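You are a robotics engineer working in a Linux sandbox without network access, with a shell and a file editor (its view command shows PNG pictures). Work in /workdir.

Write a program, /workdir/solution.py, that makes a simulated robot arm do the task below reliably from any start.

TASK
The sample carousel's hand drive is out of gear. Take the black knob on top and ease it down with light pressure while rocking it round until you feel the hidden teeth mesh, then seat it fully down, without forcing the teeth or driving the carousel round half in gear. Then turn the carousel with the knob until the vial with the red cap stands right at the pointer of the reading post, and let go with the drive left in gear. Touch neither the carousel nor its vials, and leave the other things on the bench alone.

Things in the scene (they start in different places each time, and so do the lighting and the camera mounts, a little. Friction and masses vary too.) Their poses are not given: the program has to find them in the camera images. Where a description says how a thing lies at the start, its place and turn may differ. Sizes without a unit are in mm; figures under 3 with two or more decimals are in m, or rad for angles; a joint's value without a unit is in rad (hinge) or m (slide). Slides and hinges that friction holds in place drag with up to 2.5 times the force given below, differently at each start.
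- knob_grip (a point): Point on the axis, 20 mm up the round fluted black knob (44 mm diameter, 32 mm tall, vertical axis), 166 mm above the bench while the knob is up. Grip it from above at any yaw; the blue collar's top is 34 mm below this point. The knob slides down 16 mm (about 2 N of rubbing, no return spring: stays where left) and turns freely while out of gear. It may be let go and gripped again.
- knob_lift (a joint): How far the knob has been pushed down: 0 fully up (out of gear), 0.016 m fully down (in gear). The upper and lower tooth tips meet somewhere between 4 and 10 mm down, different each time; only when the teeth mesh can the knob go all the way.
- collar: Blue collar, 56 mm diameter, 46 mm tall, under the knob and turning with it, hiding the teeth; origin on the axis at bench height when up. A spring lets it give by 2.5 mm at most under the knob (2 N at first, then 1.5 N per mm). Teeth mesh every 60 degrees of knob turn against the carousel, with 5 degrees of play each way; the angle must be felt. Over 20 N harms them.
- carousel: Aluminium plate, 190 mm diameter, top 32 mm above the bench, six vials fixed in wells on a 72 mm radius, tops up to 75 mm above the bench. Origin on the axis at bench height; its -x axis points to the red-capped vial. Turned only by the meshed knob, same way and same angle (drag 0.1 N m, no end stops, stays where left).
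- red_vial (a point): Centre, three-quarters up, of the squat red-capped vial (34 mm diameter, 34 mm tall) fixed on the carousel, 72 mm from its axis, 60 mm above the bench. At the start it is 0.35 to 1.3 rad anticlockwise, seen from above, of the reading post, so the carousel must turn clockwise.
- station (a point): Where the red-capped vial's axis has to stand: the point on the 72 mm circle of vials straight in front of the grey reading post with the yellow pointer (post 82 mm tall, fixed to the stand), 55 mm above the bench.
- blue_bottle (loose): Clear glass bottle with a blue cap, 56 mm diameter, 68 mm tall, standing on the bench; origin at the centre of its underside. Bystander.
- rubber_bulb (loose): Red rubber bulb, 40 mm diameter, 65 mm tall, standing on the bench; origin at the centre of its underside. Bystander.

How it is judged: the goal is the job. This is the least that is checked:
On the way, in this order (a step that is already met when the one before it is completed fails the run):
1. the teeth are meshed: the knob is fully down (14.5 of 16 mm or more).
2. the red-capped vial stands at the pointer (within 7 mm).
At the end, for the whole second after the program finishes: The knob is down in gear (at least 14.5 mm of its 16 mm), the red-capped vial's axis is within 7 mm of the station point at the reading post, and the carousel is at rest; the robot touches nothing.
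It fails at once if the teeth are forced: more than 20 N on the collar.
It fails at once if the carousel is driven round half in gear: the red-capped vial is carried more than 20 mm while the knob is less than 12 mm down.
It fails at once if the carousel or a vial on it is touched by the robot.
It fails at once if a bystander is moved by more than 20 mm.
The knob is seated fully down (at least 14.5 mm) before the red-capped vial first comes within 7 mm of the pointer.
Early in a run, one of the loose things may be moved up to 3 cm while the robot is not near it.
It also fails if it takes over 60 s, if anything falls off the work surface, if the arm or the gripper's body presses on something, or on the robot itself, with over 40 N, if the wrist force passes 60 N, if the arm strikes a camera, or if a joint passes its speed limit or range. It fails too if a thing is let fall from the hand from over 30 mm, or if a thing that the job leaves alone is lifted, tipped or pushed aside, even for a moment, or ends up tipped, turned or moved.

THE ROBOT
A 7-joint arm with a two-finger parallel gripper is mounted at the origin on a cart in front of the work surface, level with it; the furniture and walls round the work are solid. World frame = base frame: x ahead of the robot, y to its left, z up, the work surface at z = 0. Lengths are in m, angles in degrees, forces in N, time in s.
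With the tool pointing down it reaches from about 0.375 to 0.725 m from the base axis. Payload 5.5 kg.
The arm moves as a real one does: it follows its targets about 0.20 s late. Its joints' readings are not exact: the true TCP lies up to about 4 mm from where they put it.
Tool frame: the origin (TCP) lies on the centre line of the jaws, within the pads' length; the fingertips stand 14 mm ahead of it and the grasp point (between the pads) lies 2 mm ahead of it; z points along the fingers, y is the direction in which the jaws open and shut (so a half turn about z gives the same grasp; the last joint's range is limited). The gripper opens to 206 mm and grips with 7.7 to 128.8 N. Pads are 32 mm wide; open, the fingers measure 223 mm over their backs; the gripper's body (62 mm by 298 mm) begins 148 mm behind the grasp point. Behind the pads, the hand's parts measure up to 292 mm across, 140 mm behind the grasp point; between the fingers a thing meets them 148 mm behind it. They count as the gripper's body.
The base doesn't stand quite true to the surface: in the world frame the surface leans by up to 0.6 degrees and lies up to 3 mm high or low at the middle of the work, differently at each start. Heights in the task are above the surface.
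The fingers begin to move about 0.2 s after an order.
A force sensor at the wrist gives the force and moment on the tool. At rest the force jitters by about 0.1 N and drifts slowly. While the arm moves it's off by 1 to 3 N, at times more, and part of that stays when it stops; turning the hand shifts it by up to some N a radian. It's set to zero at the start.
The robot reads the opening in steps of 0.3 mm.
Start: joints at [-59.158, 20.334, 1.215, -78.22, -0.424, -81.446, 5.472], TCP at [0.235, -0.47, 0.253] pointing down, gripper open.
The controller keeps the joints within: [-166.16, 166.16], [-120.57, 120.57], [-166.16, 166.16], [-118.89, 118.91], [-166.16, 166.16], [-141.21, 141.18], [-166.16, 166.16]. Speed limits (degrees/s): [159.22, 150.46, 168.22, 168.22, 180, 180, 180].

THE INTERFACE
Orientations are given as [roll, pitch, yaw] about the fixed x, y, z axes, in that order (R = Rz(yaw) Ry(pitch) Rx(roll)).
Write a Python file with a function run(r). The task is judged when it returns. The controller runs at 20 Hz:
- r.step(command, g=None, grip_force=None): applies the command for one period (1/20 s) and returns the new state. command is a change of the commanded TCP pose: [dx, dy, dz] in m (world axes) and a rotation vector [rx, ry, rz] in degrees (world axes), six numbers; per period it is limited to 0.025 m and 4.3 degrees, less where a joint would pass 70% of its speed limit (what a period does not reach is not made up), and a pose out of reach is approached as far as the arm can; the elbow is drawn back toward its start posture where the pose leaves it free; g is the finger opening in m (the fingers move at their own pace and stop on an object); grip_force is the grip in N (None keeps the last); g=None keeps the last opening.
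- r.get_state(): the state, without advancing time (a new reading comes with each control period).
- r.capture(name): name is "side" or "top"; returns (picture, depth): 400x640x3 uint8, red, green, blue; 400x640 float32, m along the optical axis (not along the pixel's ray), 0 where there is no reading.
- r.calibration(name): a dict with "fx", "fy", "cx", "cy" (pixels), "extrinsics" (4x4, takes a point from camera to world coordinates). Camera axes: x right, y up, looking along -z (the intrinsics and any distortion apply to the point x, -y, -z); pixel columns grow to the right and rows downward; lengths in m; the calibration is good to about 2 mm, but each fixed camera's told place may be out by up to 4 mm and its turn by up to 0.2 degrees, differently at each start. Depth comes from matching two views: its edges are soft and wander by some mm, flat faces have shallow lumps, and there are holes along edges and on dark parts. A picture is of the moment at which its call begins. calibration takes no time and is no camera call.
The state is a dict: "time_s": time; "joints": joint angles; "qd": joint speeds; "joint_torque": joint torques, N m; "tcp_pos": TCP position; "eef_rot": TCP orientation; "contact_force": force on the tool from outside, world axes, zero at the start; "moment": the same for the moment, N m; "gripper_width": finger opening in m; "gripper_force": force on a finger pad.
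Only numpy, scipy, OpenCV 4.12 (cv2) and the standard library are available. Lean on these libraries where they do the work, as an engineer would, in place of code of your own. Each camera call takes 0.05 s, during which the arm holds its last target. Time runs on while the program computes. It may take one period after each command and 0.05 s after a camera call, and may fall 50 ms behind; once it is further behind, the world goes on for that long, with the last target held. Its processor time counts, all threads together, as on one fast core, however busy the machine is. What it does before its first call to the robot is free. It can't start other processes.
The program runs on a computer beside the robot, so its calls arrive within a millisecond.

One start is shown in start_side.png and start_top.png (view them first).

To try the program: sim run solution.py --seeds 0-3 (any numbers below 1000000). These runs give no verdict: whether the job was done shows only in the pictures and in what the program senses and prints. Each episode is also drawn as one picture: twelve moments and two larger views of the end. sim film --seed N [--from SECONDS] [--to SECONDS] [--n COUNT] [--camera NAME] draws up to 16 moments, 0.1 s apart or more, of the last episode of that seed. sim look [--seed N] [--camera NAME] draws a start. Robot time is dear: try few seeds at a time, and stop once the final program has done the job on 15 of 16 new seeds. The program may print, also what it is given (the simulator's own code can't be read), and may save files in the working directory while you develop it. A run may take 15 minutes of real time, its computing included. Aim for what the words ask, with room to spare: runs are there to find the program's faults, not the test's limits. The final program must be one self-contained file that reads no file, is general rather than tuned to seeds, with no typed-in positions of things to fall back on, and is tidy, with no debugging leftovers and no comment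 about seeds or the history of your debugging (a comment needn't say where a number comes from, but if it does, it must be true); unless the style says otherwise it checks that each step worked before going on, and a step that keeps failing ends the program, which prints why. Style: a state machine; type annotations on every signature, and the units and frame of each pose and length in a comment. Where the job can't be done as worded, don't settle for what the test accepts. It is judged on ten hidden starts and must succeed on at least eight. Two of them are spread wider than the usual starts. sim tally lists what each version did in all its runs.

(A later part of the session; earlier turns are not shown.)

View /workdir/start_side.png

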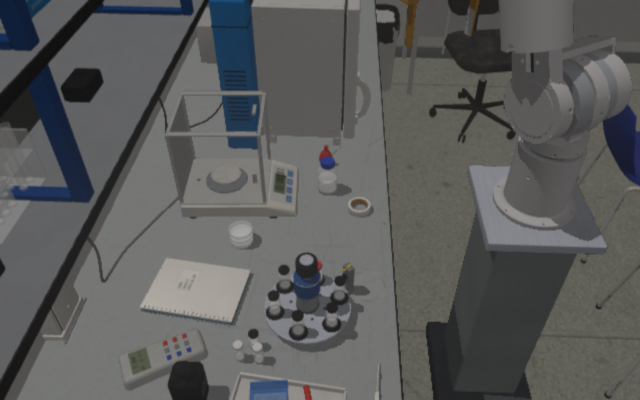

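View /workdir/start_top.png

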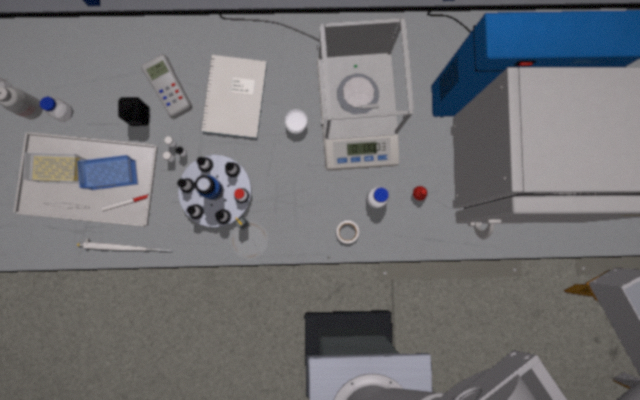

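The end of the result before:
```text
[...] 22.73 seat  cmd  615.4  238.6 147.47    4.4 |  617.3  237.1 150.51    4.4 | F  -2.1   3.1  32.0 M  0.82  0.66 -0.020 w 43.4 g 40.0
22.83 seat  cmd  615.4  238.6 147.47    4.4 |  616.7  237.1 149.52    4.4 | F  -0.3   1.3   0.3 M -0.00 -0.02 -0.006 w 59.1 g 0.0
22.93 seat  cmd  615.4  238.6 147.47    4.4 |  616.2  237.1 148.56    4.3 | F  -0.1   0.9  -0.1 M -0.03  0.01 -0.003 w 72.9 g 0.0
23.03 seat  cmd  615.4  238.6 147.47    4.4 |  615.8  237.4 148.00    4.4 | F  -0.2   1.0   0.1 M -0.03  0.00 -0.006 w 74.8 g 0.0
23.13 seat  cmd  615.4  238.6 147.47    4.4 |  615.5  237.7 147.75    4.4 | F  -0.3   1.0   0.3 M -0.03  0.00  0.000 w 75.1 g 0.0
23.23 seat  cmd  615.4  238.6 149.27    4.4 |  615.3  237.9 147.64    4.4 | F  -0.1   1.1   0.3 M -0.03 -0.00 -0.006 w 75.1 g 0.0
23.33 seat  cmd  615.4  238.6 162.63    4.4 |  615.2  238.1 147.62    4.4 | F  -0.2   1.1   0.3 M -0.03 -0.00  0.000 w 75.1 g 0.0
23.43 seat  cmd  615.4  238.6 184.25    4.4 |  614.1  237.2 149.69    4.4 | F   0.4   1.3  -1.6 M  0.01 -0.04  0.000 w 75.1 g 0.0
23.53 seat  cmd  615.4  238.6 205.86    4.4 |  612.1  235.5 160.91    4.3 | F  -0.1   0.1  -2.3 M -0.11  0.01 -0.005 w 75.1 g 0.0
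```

```bash
cd /workdir; cat > sj.py <<'E'
import pickle,sys,glob,numpy as np
np.set_printoptions(precision=2,suppress=True,linewidth=200,floatmode='fixed')
f=sorted(glob.glob('data/l_*.pkl'))[int(sys.argv[1])];s0,L,_=pickle.load(open(f,'rb'))
t0,t1,k=float(sys.argv[2]),float(sys.argv[3]),int(sys.argv[4])
for tag,c,s in L[::k]:
    if t0<=s['time_s']<=t1:
        print('%5.2f %-5s z %6.2f e %5.2f yaw %5.1f Fz %5.1f q'%(s['time_s'],tag,s['tcp_pos'][2]*1e3,(s['tcp_pos'][2]-c[2]-s0['tcp_pos'][2])*1e3,c[5]+s0['eef_rot'][2],s['contact_force'][2]),' '.join('%7.3f'%x for x in s['joints'][:6]),'T',' '.join('%6.1f'%x for x in s['joint_torque'][:6]))
E
python sj.py -1 11 23.4 3; echo;  python sj.py -2 14 21.3 3
```

```text
11.03 take  z 166.14 e  0.12 yaw -24.4 Fz  -0.9 q  24.232  40.503   1.837 -58.720  -1.319 -81.055 T  -15.1 -129.1   10.0   21.3   -5.2    1.5
11.18 take  z 166.18 e  0.16 yaw -24.4 Fz  -2.7 q  24.056  40.409   2.199 -58.838  -1.547 -81.053 T  -15.3 -129.0   10.0   20.8   -5.4    2.1
11.33 take  z 166.21 e  0.18 yaw -24.4 Fz  -4.1 q  23.885  40.320   2.543 -58.951  -1.761 -81.052 T  -15.1 -129.6    9.9   20.4   -5.3    3.2
11.48 take  z 166.24 e  0.21 yaw -24.4 Fz  -5.0 q  23.725  40.238   2.870 -59.056  -1.962 -81.050 T  -15.1 -129.7    9.8   19.8   -5.3    4.0
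11.63 take  z 166.33 e  0.31 yaw -24.4 Fz  -5.1 q  23.572  40.160   3.177 -59.147  -2.155 -81.049 T  -15.2 -129.2    9.8   19.3   -5.4    4.3
11.78 take  z 166.32 e  0.15 yaw -24.4 Fz  -3.9 q  23.427  40.092   3.468 -59.237  -2.338 -81.031 T  -15.3 -128.9    9.9   19.7   -5.5    4.1
11.93 take  z 166.36 e -0.26 yaw -24.4 Fz  -5.0 q  23.287  40.031   3.746 -59.311  -2.513 -81.031 T  -15.1 -130.1   10.1   20.5   -5.4    4.3
12.08 take  z 166.57 e -0.50 yaw -24.4 Fz  -5.0 q  23.153  39.967   4.013 -59.366  -2.679 -81.033 T  -15.2 -130.2   10.3   21.5   -5.4    3.6
12.23 take  z 166.83 e -0.70 yaw -24.4 Fz  -5.1 q  23.024  39.899   4.262 -59.422  -2.834 -81.035 T  -15.2 -130.7   10.6   22.7   -5.5    2.6
12.38 take  z 167.06 e -0.92 yaw -24.4 Fz  -8.6 q  22.900  39.832   4.498 -59.481  -2.976 -81.036 T  -15.3 -132.1   10.6   24.2   -5.7    1.5
12.53 take  z 167.08 e -0.45 yaw -24.4 Fz -10.2 q  22.782  39.779   4.723 -59.551  -3.107 -81.036 T  -15.1 -133.9   10.2   24.5   -5.9    1.2
12.68 take  z 167.05 e -0.02 yaw -24.4 Fz  -8.8 q  22.676  39.725   4.924 -59.632  -3.225 -81.033 T  -15.5 -132.4    9.9   22.9   -6.0    2.3
12.83 take  z 167.07 e  0.44 yaw -24.4 Fz  -9.3 q  22.583  39.670   5.111 -59.711  -3.334 -81.028 T  -15.2 -132.1    9.9   21.8   -5.9    5.4
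12.98 take  z 166.99 e  0.82 yaw -24.4 Fz  -4.0 q  22.498  39.616   5.276 -59.806  -3.446 -80.961 T  -15.5 -129.0   10.6   21.5   -5.6    6.1
13.13 take  z 166.92 e  1.20 yaw -24.4 Fz   0.5 q  22.415  39.564   5.433 -59.898  -3.547 -80.909 T  -15.8 -126.4   10.6   20.3   -5.6    6.6
13.28 take  z 166.79 e  1.52 yaw -24.4 Fz   2.7 q  22.336  39.518   5.580 -59.990  -3.639 -80.853 T  -16.0 -124.3   10.7   19.7   -5.6    6.9
13.43 take  z 166.37 e  1.54 yaw -24.4 Fz   2.7 q  22.260  39.488   5.720 -60.100  -3.723 -80.777 T  -16.1 -124.8   10.6   19.9   -5.8    6.8
13.58 take  z 165.90 e  1.52 yaw -24.4 Fz   2.6 q  22.188  39.462   5.851 -60.208  -3.802 -80.697 T  -16.2 -124.9   10.5   19.8   -5.8    6.7
13.73 take  z 165.45 e  1.53 yaw -24.4 Fz   2.7 q  22.120  39.437   5.974 -60.313  -3.876 -80.616 T  -16.3 -124.6   10.5   19.8   -5.9    6.8
13.88 take  z 164.95 e  1.47 yaw -24.4 Fz   2.7 q  22.056  39.418   6.089 -60.419  -3.945 -80.534 T  -16.4 -124.9   10.5   19.9   -6.0    6.7
14.03 take  z 164.46 e  1.44 yaw -24.4 Fz   2.5 q  21.996  39.399   6.196 -60.521  -4.009 -80.451 T  -16.4 -124.9   10.4   19.9   -6.0    6.8
14.18 take  z 163.99 e  1.41 yaw -24.4 Fz   2.6 q  21.940  39.380   6.296 -60.621  -4.070 -80.368 T  -16.4 -124.8   10.4   19.9   -5.9    7.0
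14.33 press z 163.51 e  1.38 yaw -24.4 Fz   2.6 q  21.887  39.364   6.389 -60.720  -4.125 -80.287 T  -16.5 -124.6   10.4   19.9   -6.0    7.0
14.48 press z 163.02 e  1.35 yaw -24.4 Fz   2.8 q  21.838  39.349   6.476 -60.817  -4.178 -80.204 T  -16.6 -124.9   10.3   20.0   -6.1    6.9
14.63 press z 162.54 e  1.32 yaw -24.4 Fz   2.9 q  21.791  39.334   6.557 -60.912  -4.226 -80.121 T  -16.7 -124.9   10.3   20.1   -6.1    6.9
14.78 press z 162.06 e  1.29 yaw -24.4 Fz   2.6 q  21.747  39.321   6.632 -61.007  -4.271 -80.037 T  -16.7 -124.9   10.3   20.1   -6.2    7.0
14.93 press z 161.59 e  1.27 yaw -24.4 Fz   2.6 q  21.707  39.309   6.702 -61.099  -4.313 -79.954 T  -16.8 -124.9   10.2   20.1   -6.2    7.1
15.08 press z 161.11 e  1.24 yaw -24.4 Fz   2.8 q  21.669  39.297   6.766 -61.191  -4.353 -79.869 T  -16.8 -124.8   10.2   20.1   -6.3    7.1
15.23 press z 160.63 e  1.20 yaw -24.4 Fz   2.8 q  21.633  39.287   6.826 -61.282  -4.389 -79.786 T  -16.9 -124.7   10.2   20.1   -6.3    7.2
15.38 press z 160.15 e  1.18 yaw -24.4 Fz   2.8 q  21.599  39.277   6.881 -61.372  -4.421 -79.703 T  -16.9 -124.9   10.2   20.2   -6.3    7.1
15.53 press z 159.68 e  1.15 yaw -24.4 Fz   2.9 q  21.568  39.268   6.931 -61.460  -4.452 -79.619 T  -17.0 -124.9   10.2   20.2   -6.3    7.1
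15.68 press z 159.21 e  1.14 yaw -24.4 Fz   3.0 q  21.539  39.259   6.978 -61.547  -4.481 -79.533 T  -17.1 -124.9   10.1   20.3   -6.4    7.1
15.83 press z 158.73 e  1.11 yaw -24.4 Fz   3.0 q  21.513  39.251   7.021 -61.634  -4.507 -79.450 T  -17.1 -124.9   10.0   20.2   -6.5    7.1
15.98 press z 158.26 e  1.09 yaw -24.4 Fz   2.9 q  21.487  39.244   7.060 -61.720  -4.531 -79.364 T  -17.2 -125.0   10.0   20.3   -6.5    7.2
16.13 rock  z 157.91 e  1.04 yaw -23.8 Fz   5.8 q  21.464  39.232   7.095 -61.796  -4.555 -79.288 T  -17.5 -123.1   10.1   19.5   -6.5    7.5
16.28 rock  z 157.71 e  0.83 yaw -22.0 Fz   6.0 q  21.404  39.196   7.210 -61.887  -4.632 -79.227 T  -19.7 -124.7   12.5   18.8   -6.8    7.4
16.43 rock  z 157.64 e  0.75 yaw -20.2 Fz   5.9 q  21.235  39.110   7.539 -62.031  -4.834 -79.180 T  -18.1 -123.1   10.7   19.1   -6.5    7.2
16.58 rock  z 157.64 e  0.76 yaw -18.4 Fz   5.4 q  21.039  39.014   7.902 -62.180  -5.047 -79.142 T  -17.7 -122.8   10.4   19.2   -6.6    7.0
16.73 rock  z 157.65 e  0.80 yaw -16.6 Fz   5.3 q  20.854  38.925   8.252 -62.319  -5.256 -79.108 T  -17.8 -122.8   10.3   18.9   -6.7    6.9
16.88 rock  z 157.64 e  0.82 yaw -14.8 Fz   5.6 q  20.678  38.842   8.584 -62.450  -5.455 -79.076 T  -17.9 -122.6   10.3   18.8   -6.7    6.6
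17.03 rock  z 157.64 e  0.85 yaw -13.0 Fz   5.0 q  20.513  38.765   8.897 -62.573  -5.642 -79.046 T  -17.9 -122.4   10.3   18.6   -6.7    6.5
17.18 rock  z 157.64 e  0.88 yaw -11.2 Fz   5.4 q  20.355  38.694   9.193 -62.687  -5.818 -79.019 T  -18.1 -122.3   10.2   18.4   -6.8    6.4
17.33 rock  z 157.63 e  0.89 yaw -13.0 Fz   5.7 q  20.235  38.637   9.420 -62.779  -5.947 -78.998 T  -13.4 -118.9    5.4   19.9   -6.1    6.4
17.48 rock  z 157.63 e  0.91 yaw -13.6 Fz   5.3 q  20.233  38.636   9.421 -62.781  -5.947 -78.995 T    3.1 -109.1  -15.5   24.8   -1.8    6.3
17.63 rock  z 157.65 e  0.97 yaw -11.8 Fz   4.4 q  20.235  38.636   9.391 -62.782  -5.943 -78.987 T    3.0 -107.7  -19.7   25.4    0.6    6.0
17.78 press z 157.66 e  1.17 yaw -10.6 Fz   3.9 q  20.235  38.636   9.378 -62.783  -5.942 -78.971 T   -5.9 -113.5   -9.7   21.2   -1.3    6.4
17.93 press z 157.63 e  1.60 yaw -10.6 Fz   5.8 q  20.235  38.635   9.378 -62.787  -5.942 -78.956 T   -6.1 -115.1   -5.2   18.3   -2.9    6.9
18.08 rock  z 157.28 e  1.23 yaw  -8.8 Fz   6.7 q  20.235  38.636   9.378 -62.844  -5.942 -78.895 T   -8.3 -117.7   -2.5   18.2   -3.3    6.6
18.23 rock  z 156.82 e  0.72 yaw  -7.0 Fz   7.2 q  20.235  38.633   9.382 -62.922  -5.944 -78.820 T  -19.1 -125.2   10.3   17.2   -6.3    5.7
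18.38 rock  z 156.84 e  0.73 yaw  -5.2 Fz   4.2 q  20.178  38.572   9.546 -63.022  -6.043 -78.786 T  -20.0 -122.5   12.0   17.4   -6.9    5.4
18.53 rock  z 156.81 e  0.73 yaw  -3.4 Fz   5.2 q  20.017  38.503   9.863 -63.140  -6.238 -78.767 T  -17.5 -120.8    9.2   17.3   -6.4    5.2
18.68 rock  z 156.81 e  0.76 yaw  -1.6 Fz   5.8 q  19.876  38.449  10.104 -63.225  -6.366 -78.753 T  -18.1 -121.3   10.1   16.9   -6.8    5.1
18.83 rock  z 156.79 e  0.75 yaw  -2.2 Fz   5.8 q  19.762  38.405  10.319 -63.298  -6.491 -78.742 T  -15.6 -119.3    7.1   17.7   -6.4    5.1
18.98 rock  z 156.79 e  0.75 yaw  -4.0 Fz   5.8 q  19.748  38.399  10.344 -63.308  -6.503 -78.741 T    0.3 -109.5  -11.4   22.8   -2.8    5.0
19.13 rock  z 156.82 e  0.81 yaw  -2.2 Fz   4.4 q  19.752  38.399  10.271 -63.308  -6.469 -78.721 T   10.7 -101.3  -22.0   27.8    0.2    4.1
19.28 rock  z 156.81 e  0.85 yaw  -0.4 Fz   5.1 q  19.752  38.399  10.230 -63.307  -6.416 -78.710 T    2.0 -106.1  -13.5   25.4   -1.5    4.2
19.43 rock  z 156.81 e  0.90 yaw   1.4 Fz   4.5 q  19.752  38.399  10.230 -63.307  -6.416 -78.709 T   -7.5 -112.1    0.9   21.7   -4.7    4.3
19.58 rock  z 156.78 e  0.92 yaw   3.2 Fz   6.4 q  19.749  38.398  10.271 -63.308  -6.422 -78.711 T  -16.2 -117.7    9.7   17.9   -8.0    4.5
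19.73 press z 156.57 e  0.86 yaw   4.4 Fz   3.5 q  19.729  38.399  10.440 -63.343  -6.587 -78.712 T  -20.2 -123.5   11.7   17.3   -6.6    4.5
19.88 press z 156.05 e  0.78 yaw   4.4 Fz   2.8 q  19.645  38.399  10.619 -63.419  -6.698 -78.709 T  -15.3 -123.2    7.3   17.4   -6.0    4.6
20.03 press z 155.96 e  1.15 yaw   4.4 Fz   2.8 q  19.642  38.399  10.620 -63.434  -6.699 -78.678 T   -9.6 -117.2   -2.1   17.2   -4.0    4.6
20.18 press z 155.89 e  1.52 yaw   4.4 Fz   2.6 q  19.641  38.399  10.620 -63.446  -6.699 -78.652 T    1.1 -107.5  -18.7   18.0   -0.3    5.2
20.33 press z 155.85 e  1.94 yaw   4.4 Fz   2.7 q  19.644  38.399  10.468 -63.452  -6.576 -78.585 T   13.9  -95.5  -21.8   18.5   -0.3    5.0
20.48 press z 155.85 e  2.38 yaw   4.4 Fz   2.1 q  19.691  38.400  10.295 -63.453  -6.429 -78.525 T   12.6  -89.2  -22.8   18.4   -0.8    5.1
20.63 press z 155.89 e  2.87 yaw   4.4 Fz   0.1 q  19.780  38.399  10.154 -63.456  -6.361 -78.482 T   12.6  -83.3  -22.3   18.5   -0.5    5.5
20.78 press z 155.84 e  3.27 yaw   4.4 Fz   2.6 q  19.864  38.399  10.011 -63.473  -6.289 -78.424 T   12.7  -77.9  -22.1   18.7   -0.3    5.5
20.93 press z 155.82 e  3.70 yaw   4.4 Fz   2.7 q  19.944  38.399   9.877 -63.486  -6.221 -78.372 T   13.0  -72.8  -21.8   18.7   -0.2    5.7
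21.08 press z 155.74 e  4.08 yaw   4.4 Fz   2.7 q  20.018  38.399   9.748 -63.506  -6.155 -78.314 T   13.2  -68.1  -21.6   18.9   -0.0    5.7
21.23 press z 155.64 e  4.42 yaw   4.4 Fz   2.7 q  20.089  38.400   9.626 -63.530  -6.092 -78.255 T   13.4  -63.5  -21.4   18.9    0.2    5.9
21.38 press z 155.53 e  4.76 yaw   4.4 Fz   2.7 q  20.156  38.399   9.510 -63.556  -6.031 -78.194 T   13.6  -59.4  -21.2   19.0    0.4    5.9
21.53 press z 155.40 e  5.08 yaw   4.4 Fz   2.8 q  20.219  38.399   9.399 -63.585  -5.973 -78.132 T   13.8  -55.4  -21.0   19.0    0.5    6.0
21.68 press z 155.04 e  5.17 yaw   4.4 Fz   3.0 q  20.279  38.418   9.294 -63.613  -5.918 -78.065 T   13.9  -58.3  -20.9   18.9    0.6    5.9
21.83 press z 154.42 e  5.00 yaw   4.4 Fz   2.8 q  20.335  38.460   9.196 -63.643  -5.866 -77.992 T   14.1  -59.4  -20.8   18.8    0.7    5.7
21.98 press z 154.00 e  5.03 yaw   4.4 Fz   2.9 q  20.389  38.484   9.100 -63.673  -5.816 -77.925 T   14.3  -58.7  -20.7   18.7    0.8    5.7
22.13 press z 153.57 e  5.05 yaw   4.4 Fz   3.1 q  20.439  38.508   9.011 -63.704  -5.769 -77.858 T   14.4  -58.7  -20.6   18.6    0.9    5.6
22.28 press z 153.14 e  5.07 yaw   4.4 Fz   3.1 q  20.487  38.532   8.926 -63.734  -5.725 -77.793 T   14.5  -58.7  -20.5   18.6    1.1    5.6
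22.43 press z 151.92 e  4.30 yaw   4.4 Fz   3.1 q  20.576  38.633   8.787 -63.754  -5.654 -77.705 T   16.7  -54.2  -19.8   17.9    1.7    5.2
22.58 seat  z 150.46 e  2.99 yaw   4.4 Fz  35.8 q  20.717  38.778   8.616 -63.743  -5.626 -77.627 T   14.2  -47.3  -16.7   16.6    3.1    5.0
22.73 seat  z 150.51 e  3.05 yaw   4.4 Fz  32.0 q  20.784  38.779   8.546 -63.746  -5.623 -77.607 T   15.2  -44.9  -18.0   16.9    3.9    5.1
22.88 seat  z 149.00 e  1.53 yaw   4.4 Fz   0.0 q  20.801  38.884   8.492 -63.788  -5.533 -77.597 T   18.6  -61.5  -18.1   19.2    3.0    5.0
23.03 seat  z 148.00 e  0.53 yaw   4.4 Fz   0.1 q  20.858  38.970   8.427 -63.787  -5.455 -77.597 T   17.7  -62.5  -17.9   20.9    2.9    4.9
23.18 seat  z 147.69 e  0.22 yaw   4.4 Fz   0.3 q  20.924  38.996   8.375 -63.787  -5.403 -77.597 T   17.1  -60.9  -18.1   23.1    2.9    4.7
23.33 seat  z 147.62 e -15.01 yaw   4.4 Fz   0.3 q  20.962  39.003   8.337 -63.787  -5.369 -77.596 T   16.1  -75.2  -16.0   40.5    2.9   -1.3

14.05 take  z 166.64 e  2.14 yaw -40.8 Fz   3.9 q  36.058  36.640   4.444 -65.301  -2.723 -78.255 T  -20.0 -117.3    6.8   14.9   -7.6    3.5
14.20 press z 165.76 e  1.71 yaw -40.8 Fz   4.0 q  35.994  36.639   4.556 -65.432  -2.790 -78.118 T  -19.8 -114.7    7.3   16.8   -7.7    4.3
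14.35 press z 164.93 e  1.33 yaw -40.8 Fz   3.9 q  35.933  36.639   4.662 -65.556  -2.853 -77.990 T  -19.7 -112.8    7.3   17.7   -7.7    5.0
14.50 press z 164.32 e  1.17 yaw -40.8 Fz   3.7 q  35.876  36.639   4.762 -65.644  -2.913 -77.901 T  -19.6 -111.6    7.6   18.2   -7.7    5.7
14.65 rock  z 163.84 e  0.85 yaw -39.6 Fz   7.2 q  35.824  36.639   4.858 -65.714  -2.975 -77.838 T  -21.2 -114.6    9.3   17.0   -7.9    6.2
14.80 rock  z 163.22 e  0.23 yaw -37.8 Fz   7.9 q  35.694  36.620   5.108 -65.824  -3.133 -77.781 T  -21.4 -120.2    9.6   16.7   -7.8    6.0
14.95 rock  z 163.20 e  0.17 yaw -36.0 Fz   6.5 q  35.472  36.516   5.517 -65.977  -3.373 -77.750 T  -19.8 -117.0    8.5   17.4   -7.6    5.9
15.10 rock  z 163.20 e  0.19 yaw -34.2 Fz   6.7 q  35.243  36.413   5.927 -66.128  -3.611 -77.724 T  -19.6 -117.1    8.6   17.4   -7.6    5.8
15.25 rock  z 163.20 e  0.21 yaw -32.4 Fz   6.4 q  35.029  36.318   6.317 -66.266  -3.840 -77.704 T  -19.6 -117.0    8.7   17.4   -7.6    5.9
15.40 rock  z 163.19 e  0.23 yaw -30.6 Fz   7.1 q  34.825  36.229   6.686 -66.400  -4.057 -77.683 T  -19.5 -116.8    8.8   17.4   -7.5    5.9
15.55 rock  z 163.19 e  0.23 yaw -28.8 Fz   7.0 q  34.632  36.145   7.035 -66.525  -4.261 -77.664 T  -19.5 -116.6    9.0   17.3   -7.5    5.9
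15.70 rock  z 163.19 e  0.23 yaw -28.2 Fz   6.8 q  34.449  36.067   7.363 -66.644  -4.453 -77.647 T  -19.2 -116.4    9.0   17.4   -7.4    6.0
15.85 rock  z 163.18 e  0.24 yaw -30.0 Fz   7.0 q  34.358  36.025   7.523 -66.707  -4.538 -77.636 T  -11.4 -111.7    0.7   19.5   -6.1    5.9
16.00 rock  z 163.19 e  0.25 yaw -29.4 Fz   7.0 q  34.359  36.025   7.524 -66.706  -4.538 -77.635 T    2.4 -102.7  -17.6   24.0   -2.2    5.7
16.15 rock  z 163.18 e  0.25 yaw -27.6 Fz   7.1 q  34.358  36.026   7.523 -66.707  -4.537 -77.635 T   -8.8 -109.6   -8.3   21.1   -3.4    5.9
16.30 rock  z 163.18 e  0.25 yaw -25.8 Fz   7.2 q  34.357  36.025   7.524 -66.707  -4.538 -77.636 T  -22.1 -119.8   10.4   16.0   -7.3    6.1
16.45 rock  z 163.16 e  0.23 yaw -24.0 Fz   7.3 q  34.254  35.978   7.712 -66.785  -4.657 -77.619 T  -20.3 -116.8    9.9   17.2   -7.4    5.9
16.60 rock  z 163.14 e  0.20 yaw -22.2 Fz   4.3 q  34.090  35.904   8.017 -66.903  -4.838 -77.599 T  -18.9 -117.0    9.3   17.9   -7.2    5.8
16.75 press z 162.94 e  0.45 yaw -22.2 Fz   4.1 q  33.947  35.854   8.262 -67.009  -4.969 -77.562 T  -15.9 -117.0    7.2   19.2   -6.7    6.2
16.90 press z 162.79 e  0.75 yaw -22.2 Fz   3.8 q  33.925  35.843   8.294 -67.050  -4.983 -77.516 T  -12.9 -115.6    4.8   19.5   -5.9    7.0
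17.05 press z 162.62 e  1.04 yaw -22.2 Fz   3.9 q  33.925  35.844   8.294 -67.076  -4.983 -77.472 T   -5.0 -110.6   -4.6   20.4   -3.8    8.0
17.20 press z 162.37 e  1.24 yaw -22.2 Fz   3.7 q  33.925  35.843   8.293 -67.117  -4.984 -77.419 T    0.4 -107.0  -12.8   20.9   -2.0    8.4
17.35 press z 162.08 e  1.39 yaw -22.2 Fz   3.6 q  33.925  35.843   8.279 -67.167  -4.983 -77.354 T    4.8 -104.6  -17.3   21.1   -0.4    8.4
17.50 press z 161.80 e  1.57 yaw -22.2 Fz   4.1 q  33.928  35.843   8.218 -67.219  -4.976 -77.270 T    9.1 -102.6  -20.6   21.1    0.9    8.3
17.65 press z 161.43 e  1.65 yaw -22.2 Fz   4.1 q  33.928  35.843   8.144 -67.275  -4.892 -77.186 T   14.2 -101.1  -21.2   20.9   -0.1    8.1
17.80 press z 161.08 e  1.75 yaw -22.2 Fz   4.2 q  33.960  35.843   8.056 -67.334  -4.824 -77.099 T   13.4  -99.9  -21.6   20.7   -0.1    7.9
17.95 press z 160.76 e  1.87 yaw -22.2 Fz   4.2 q  34.025  35.843   7.958 -67.396  -4.784 -77.008 T   13.2  -99.1  -21.1   20.5    0.1    7.7
18.10 press z 160.41 e  1.98 yaw -22.2 Fz   4.1 q  34.082  35.843   7.866 -67.458  -4.741 -76.918 T   13.5  -98.0  -21.0   20.2    0.4    7.5
18.25 press z 160.08 e  2.09 yaw -22.2 Fz   4.3 q  34.136  35.843   7.779 -67.519  -4.700 -76.831 T   13.7  -96.8  -20.8   20.0    0.5    7.4
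18.40 press z 159.76 e  2.23 yaw -22.2 Fz   4.1 q  34.186  35.843   7.696 -67.577  -4.662 -76.747 T   13.8  -95.4  -20.7   19.8    0.7    7.2
18.55 press z 159.44 e  2.36 yaw -22.2 Fz   4.2 q  34.233  35.843   7.618 -67.635  -4.625 -76.665 T   14.1  -93.9  -20.6   19.7    0.8    7.1
18.70 press z 159.13 e  2.50 yaw -22.2 Fz   4.1 q  34.279  35.843   7.543 -67.691  -4.589 -76.585 T   14.2  -92.3  -20.4   19.5    1.0    6.9
18.85 press z 158.83 e  2.65 yaw -22.2 Fz   4.1 q  34.322  35.843   7.473 -67.746  -4.556 -76.507 T   14.4  -90.6  -20.3   19.4    1.1    6.8
19.00 press z 158.53 e  2.80 yaw -22.2 Fz   4.0 q  34.362  35.843   7.405 -67.800  -4.524 -76.430 T   14.5  -88.8  -20.1   19.3    1.2    6.8
19.15 press z 158.24 e  2.95 yaw -22.2 Fz   3.9 q  34.401  35.843   7.341 -67.853  -4.493 -76.354 T   14.7  -86.9  -20.1   19.2    1.4    6.6
19.30 press z 157.94 e  3.11 yaw -22.2 Fz   3.8 q  34.445  35.843   7.265 -67.906  -4.446 -76.279 T   18.0  -78.2  -22.4   19.1    2.1    6.6
19.45 press z 157.79 e  3.40 yaw -22.2 Fz   3.9 q  34.599  35.843   7.015 -67.949  -4.309 -76.183 T   16.5  -58.0  -17.5   18.1    2.6    5.8
19.60 press z 157.35 e  3.42 yaw -22.2 Fz   4.4 q  34.754  35.874   6.843 -67.984  -4.255 -76.107 T   17.1  -48.7  -15.9   17.0    4.3    5.1
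19.75 press z 155.72 e  2.24 yaw -22.2 Fz   4.1 q  34.825  36.008   6.757 -68.013  -4.209 -76.018 T   19.6  -55.0  -14.9   15.8    5.5    4.0
19.90 press z 154.79 e  1.75 yaw -22.2 Fz   3.9 q  34.852  36.079   6.706 -68.042  -4.183 -75.945 T   20.1  -54.2  -15.1   15.7    5.5    3.8
20.05 press z 154.42 e  1.83 yaw -22.2 Fz   4.1 q  34.867  36.100   6.667 -68.066  -4.158 -75.896 T   20.0  -52.6  -15.3   15.7    5.4    4.0
20.20 seat  z 153.97 e  1.61 yaw -22.2 Fz   4.2 q  34.882  36.129   6.632 -68.088  -4.134 -75.848 T   19.9  -53.2  -15.4   15.9    5.3    3.9
20.35 seat  z 153.64 e  1.51 yaw -22.2 Fz   3.9 q  34.894  36.154   6.599 -68.097  -4.112 -75.816 T   19.8  -53.2  -15.5   15.9    5.2    4.0
20.50 seat  z 153.39 e  1.48 yaw -22.2 Fz   3.9 q  34.906  36.175   6.570 -68.101  -4.091 -75.793 T   19.6  -53.1  -15.6   15.9    5.1    4.1
20.65 seat  z 153.24 e  1.56 yaw -22.2 Fz   8.9 q  34.918  36.189   6.540 -68.101  -4.071 -75.777 T   19.6  -50.7  -15.5   15.5    5.3    4.1
20.80 turn  z 153.21 e  1.51 yaw -22.5 Fz  11.1 q  34.932  36.195   6.509 -68.101  -4.054 -75.766 T   19.6  -48.8  -15.8   15.6    5.4    4.3
20.95 turn  z 153.16 e  1.33 yaw -23.5 Fz  14.7 q  34.969  36.203   6.438 -68.098  -4.012 -75.752 T   20.0  -46.1  -16.7   18.0    5.5    3.9
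21.10 turn  z 153.08 e  0.93 yaw -25.1 Fz  20.7 q  35.066  36.221   6.267 -68.093  -3.915 -75.720 T   19.7  -41.9  -17.2   23.3    5.7    2.6
21.25 turn  z 153.07 e  0.92 yaw -25.1 Fz  20.8 q  35.211  36.249   6.019 -68.066  -3.780 -75.691 T   16.4  -40.6  -14.9   26.0    5.6    1.2
```

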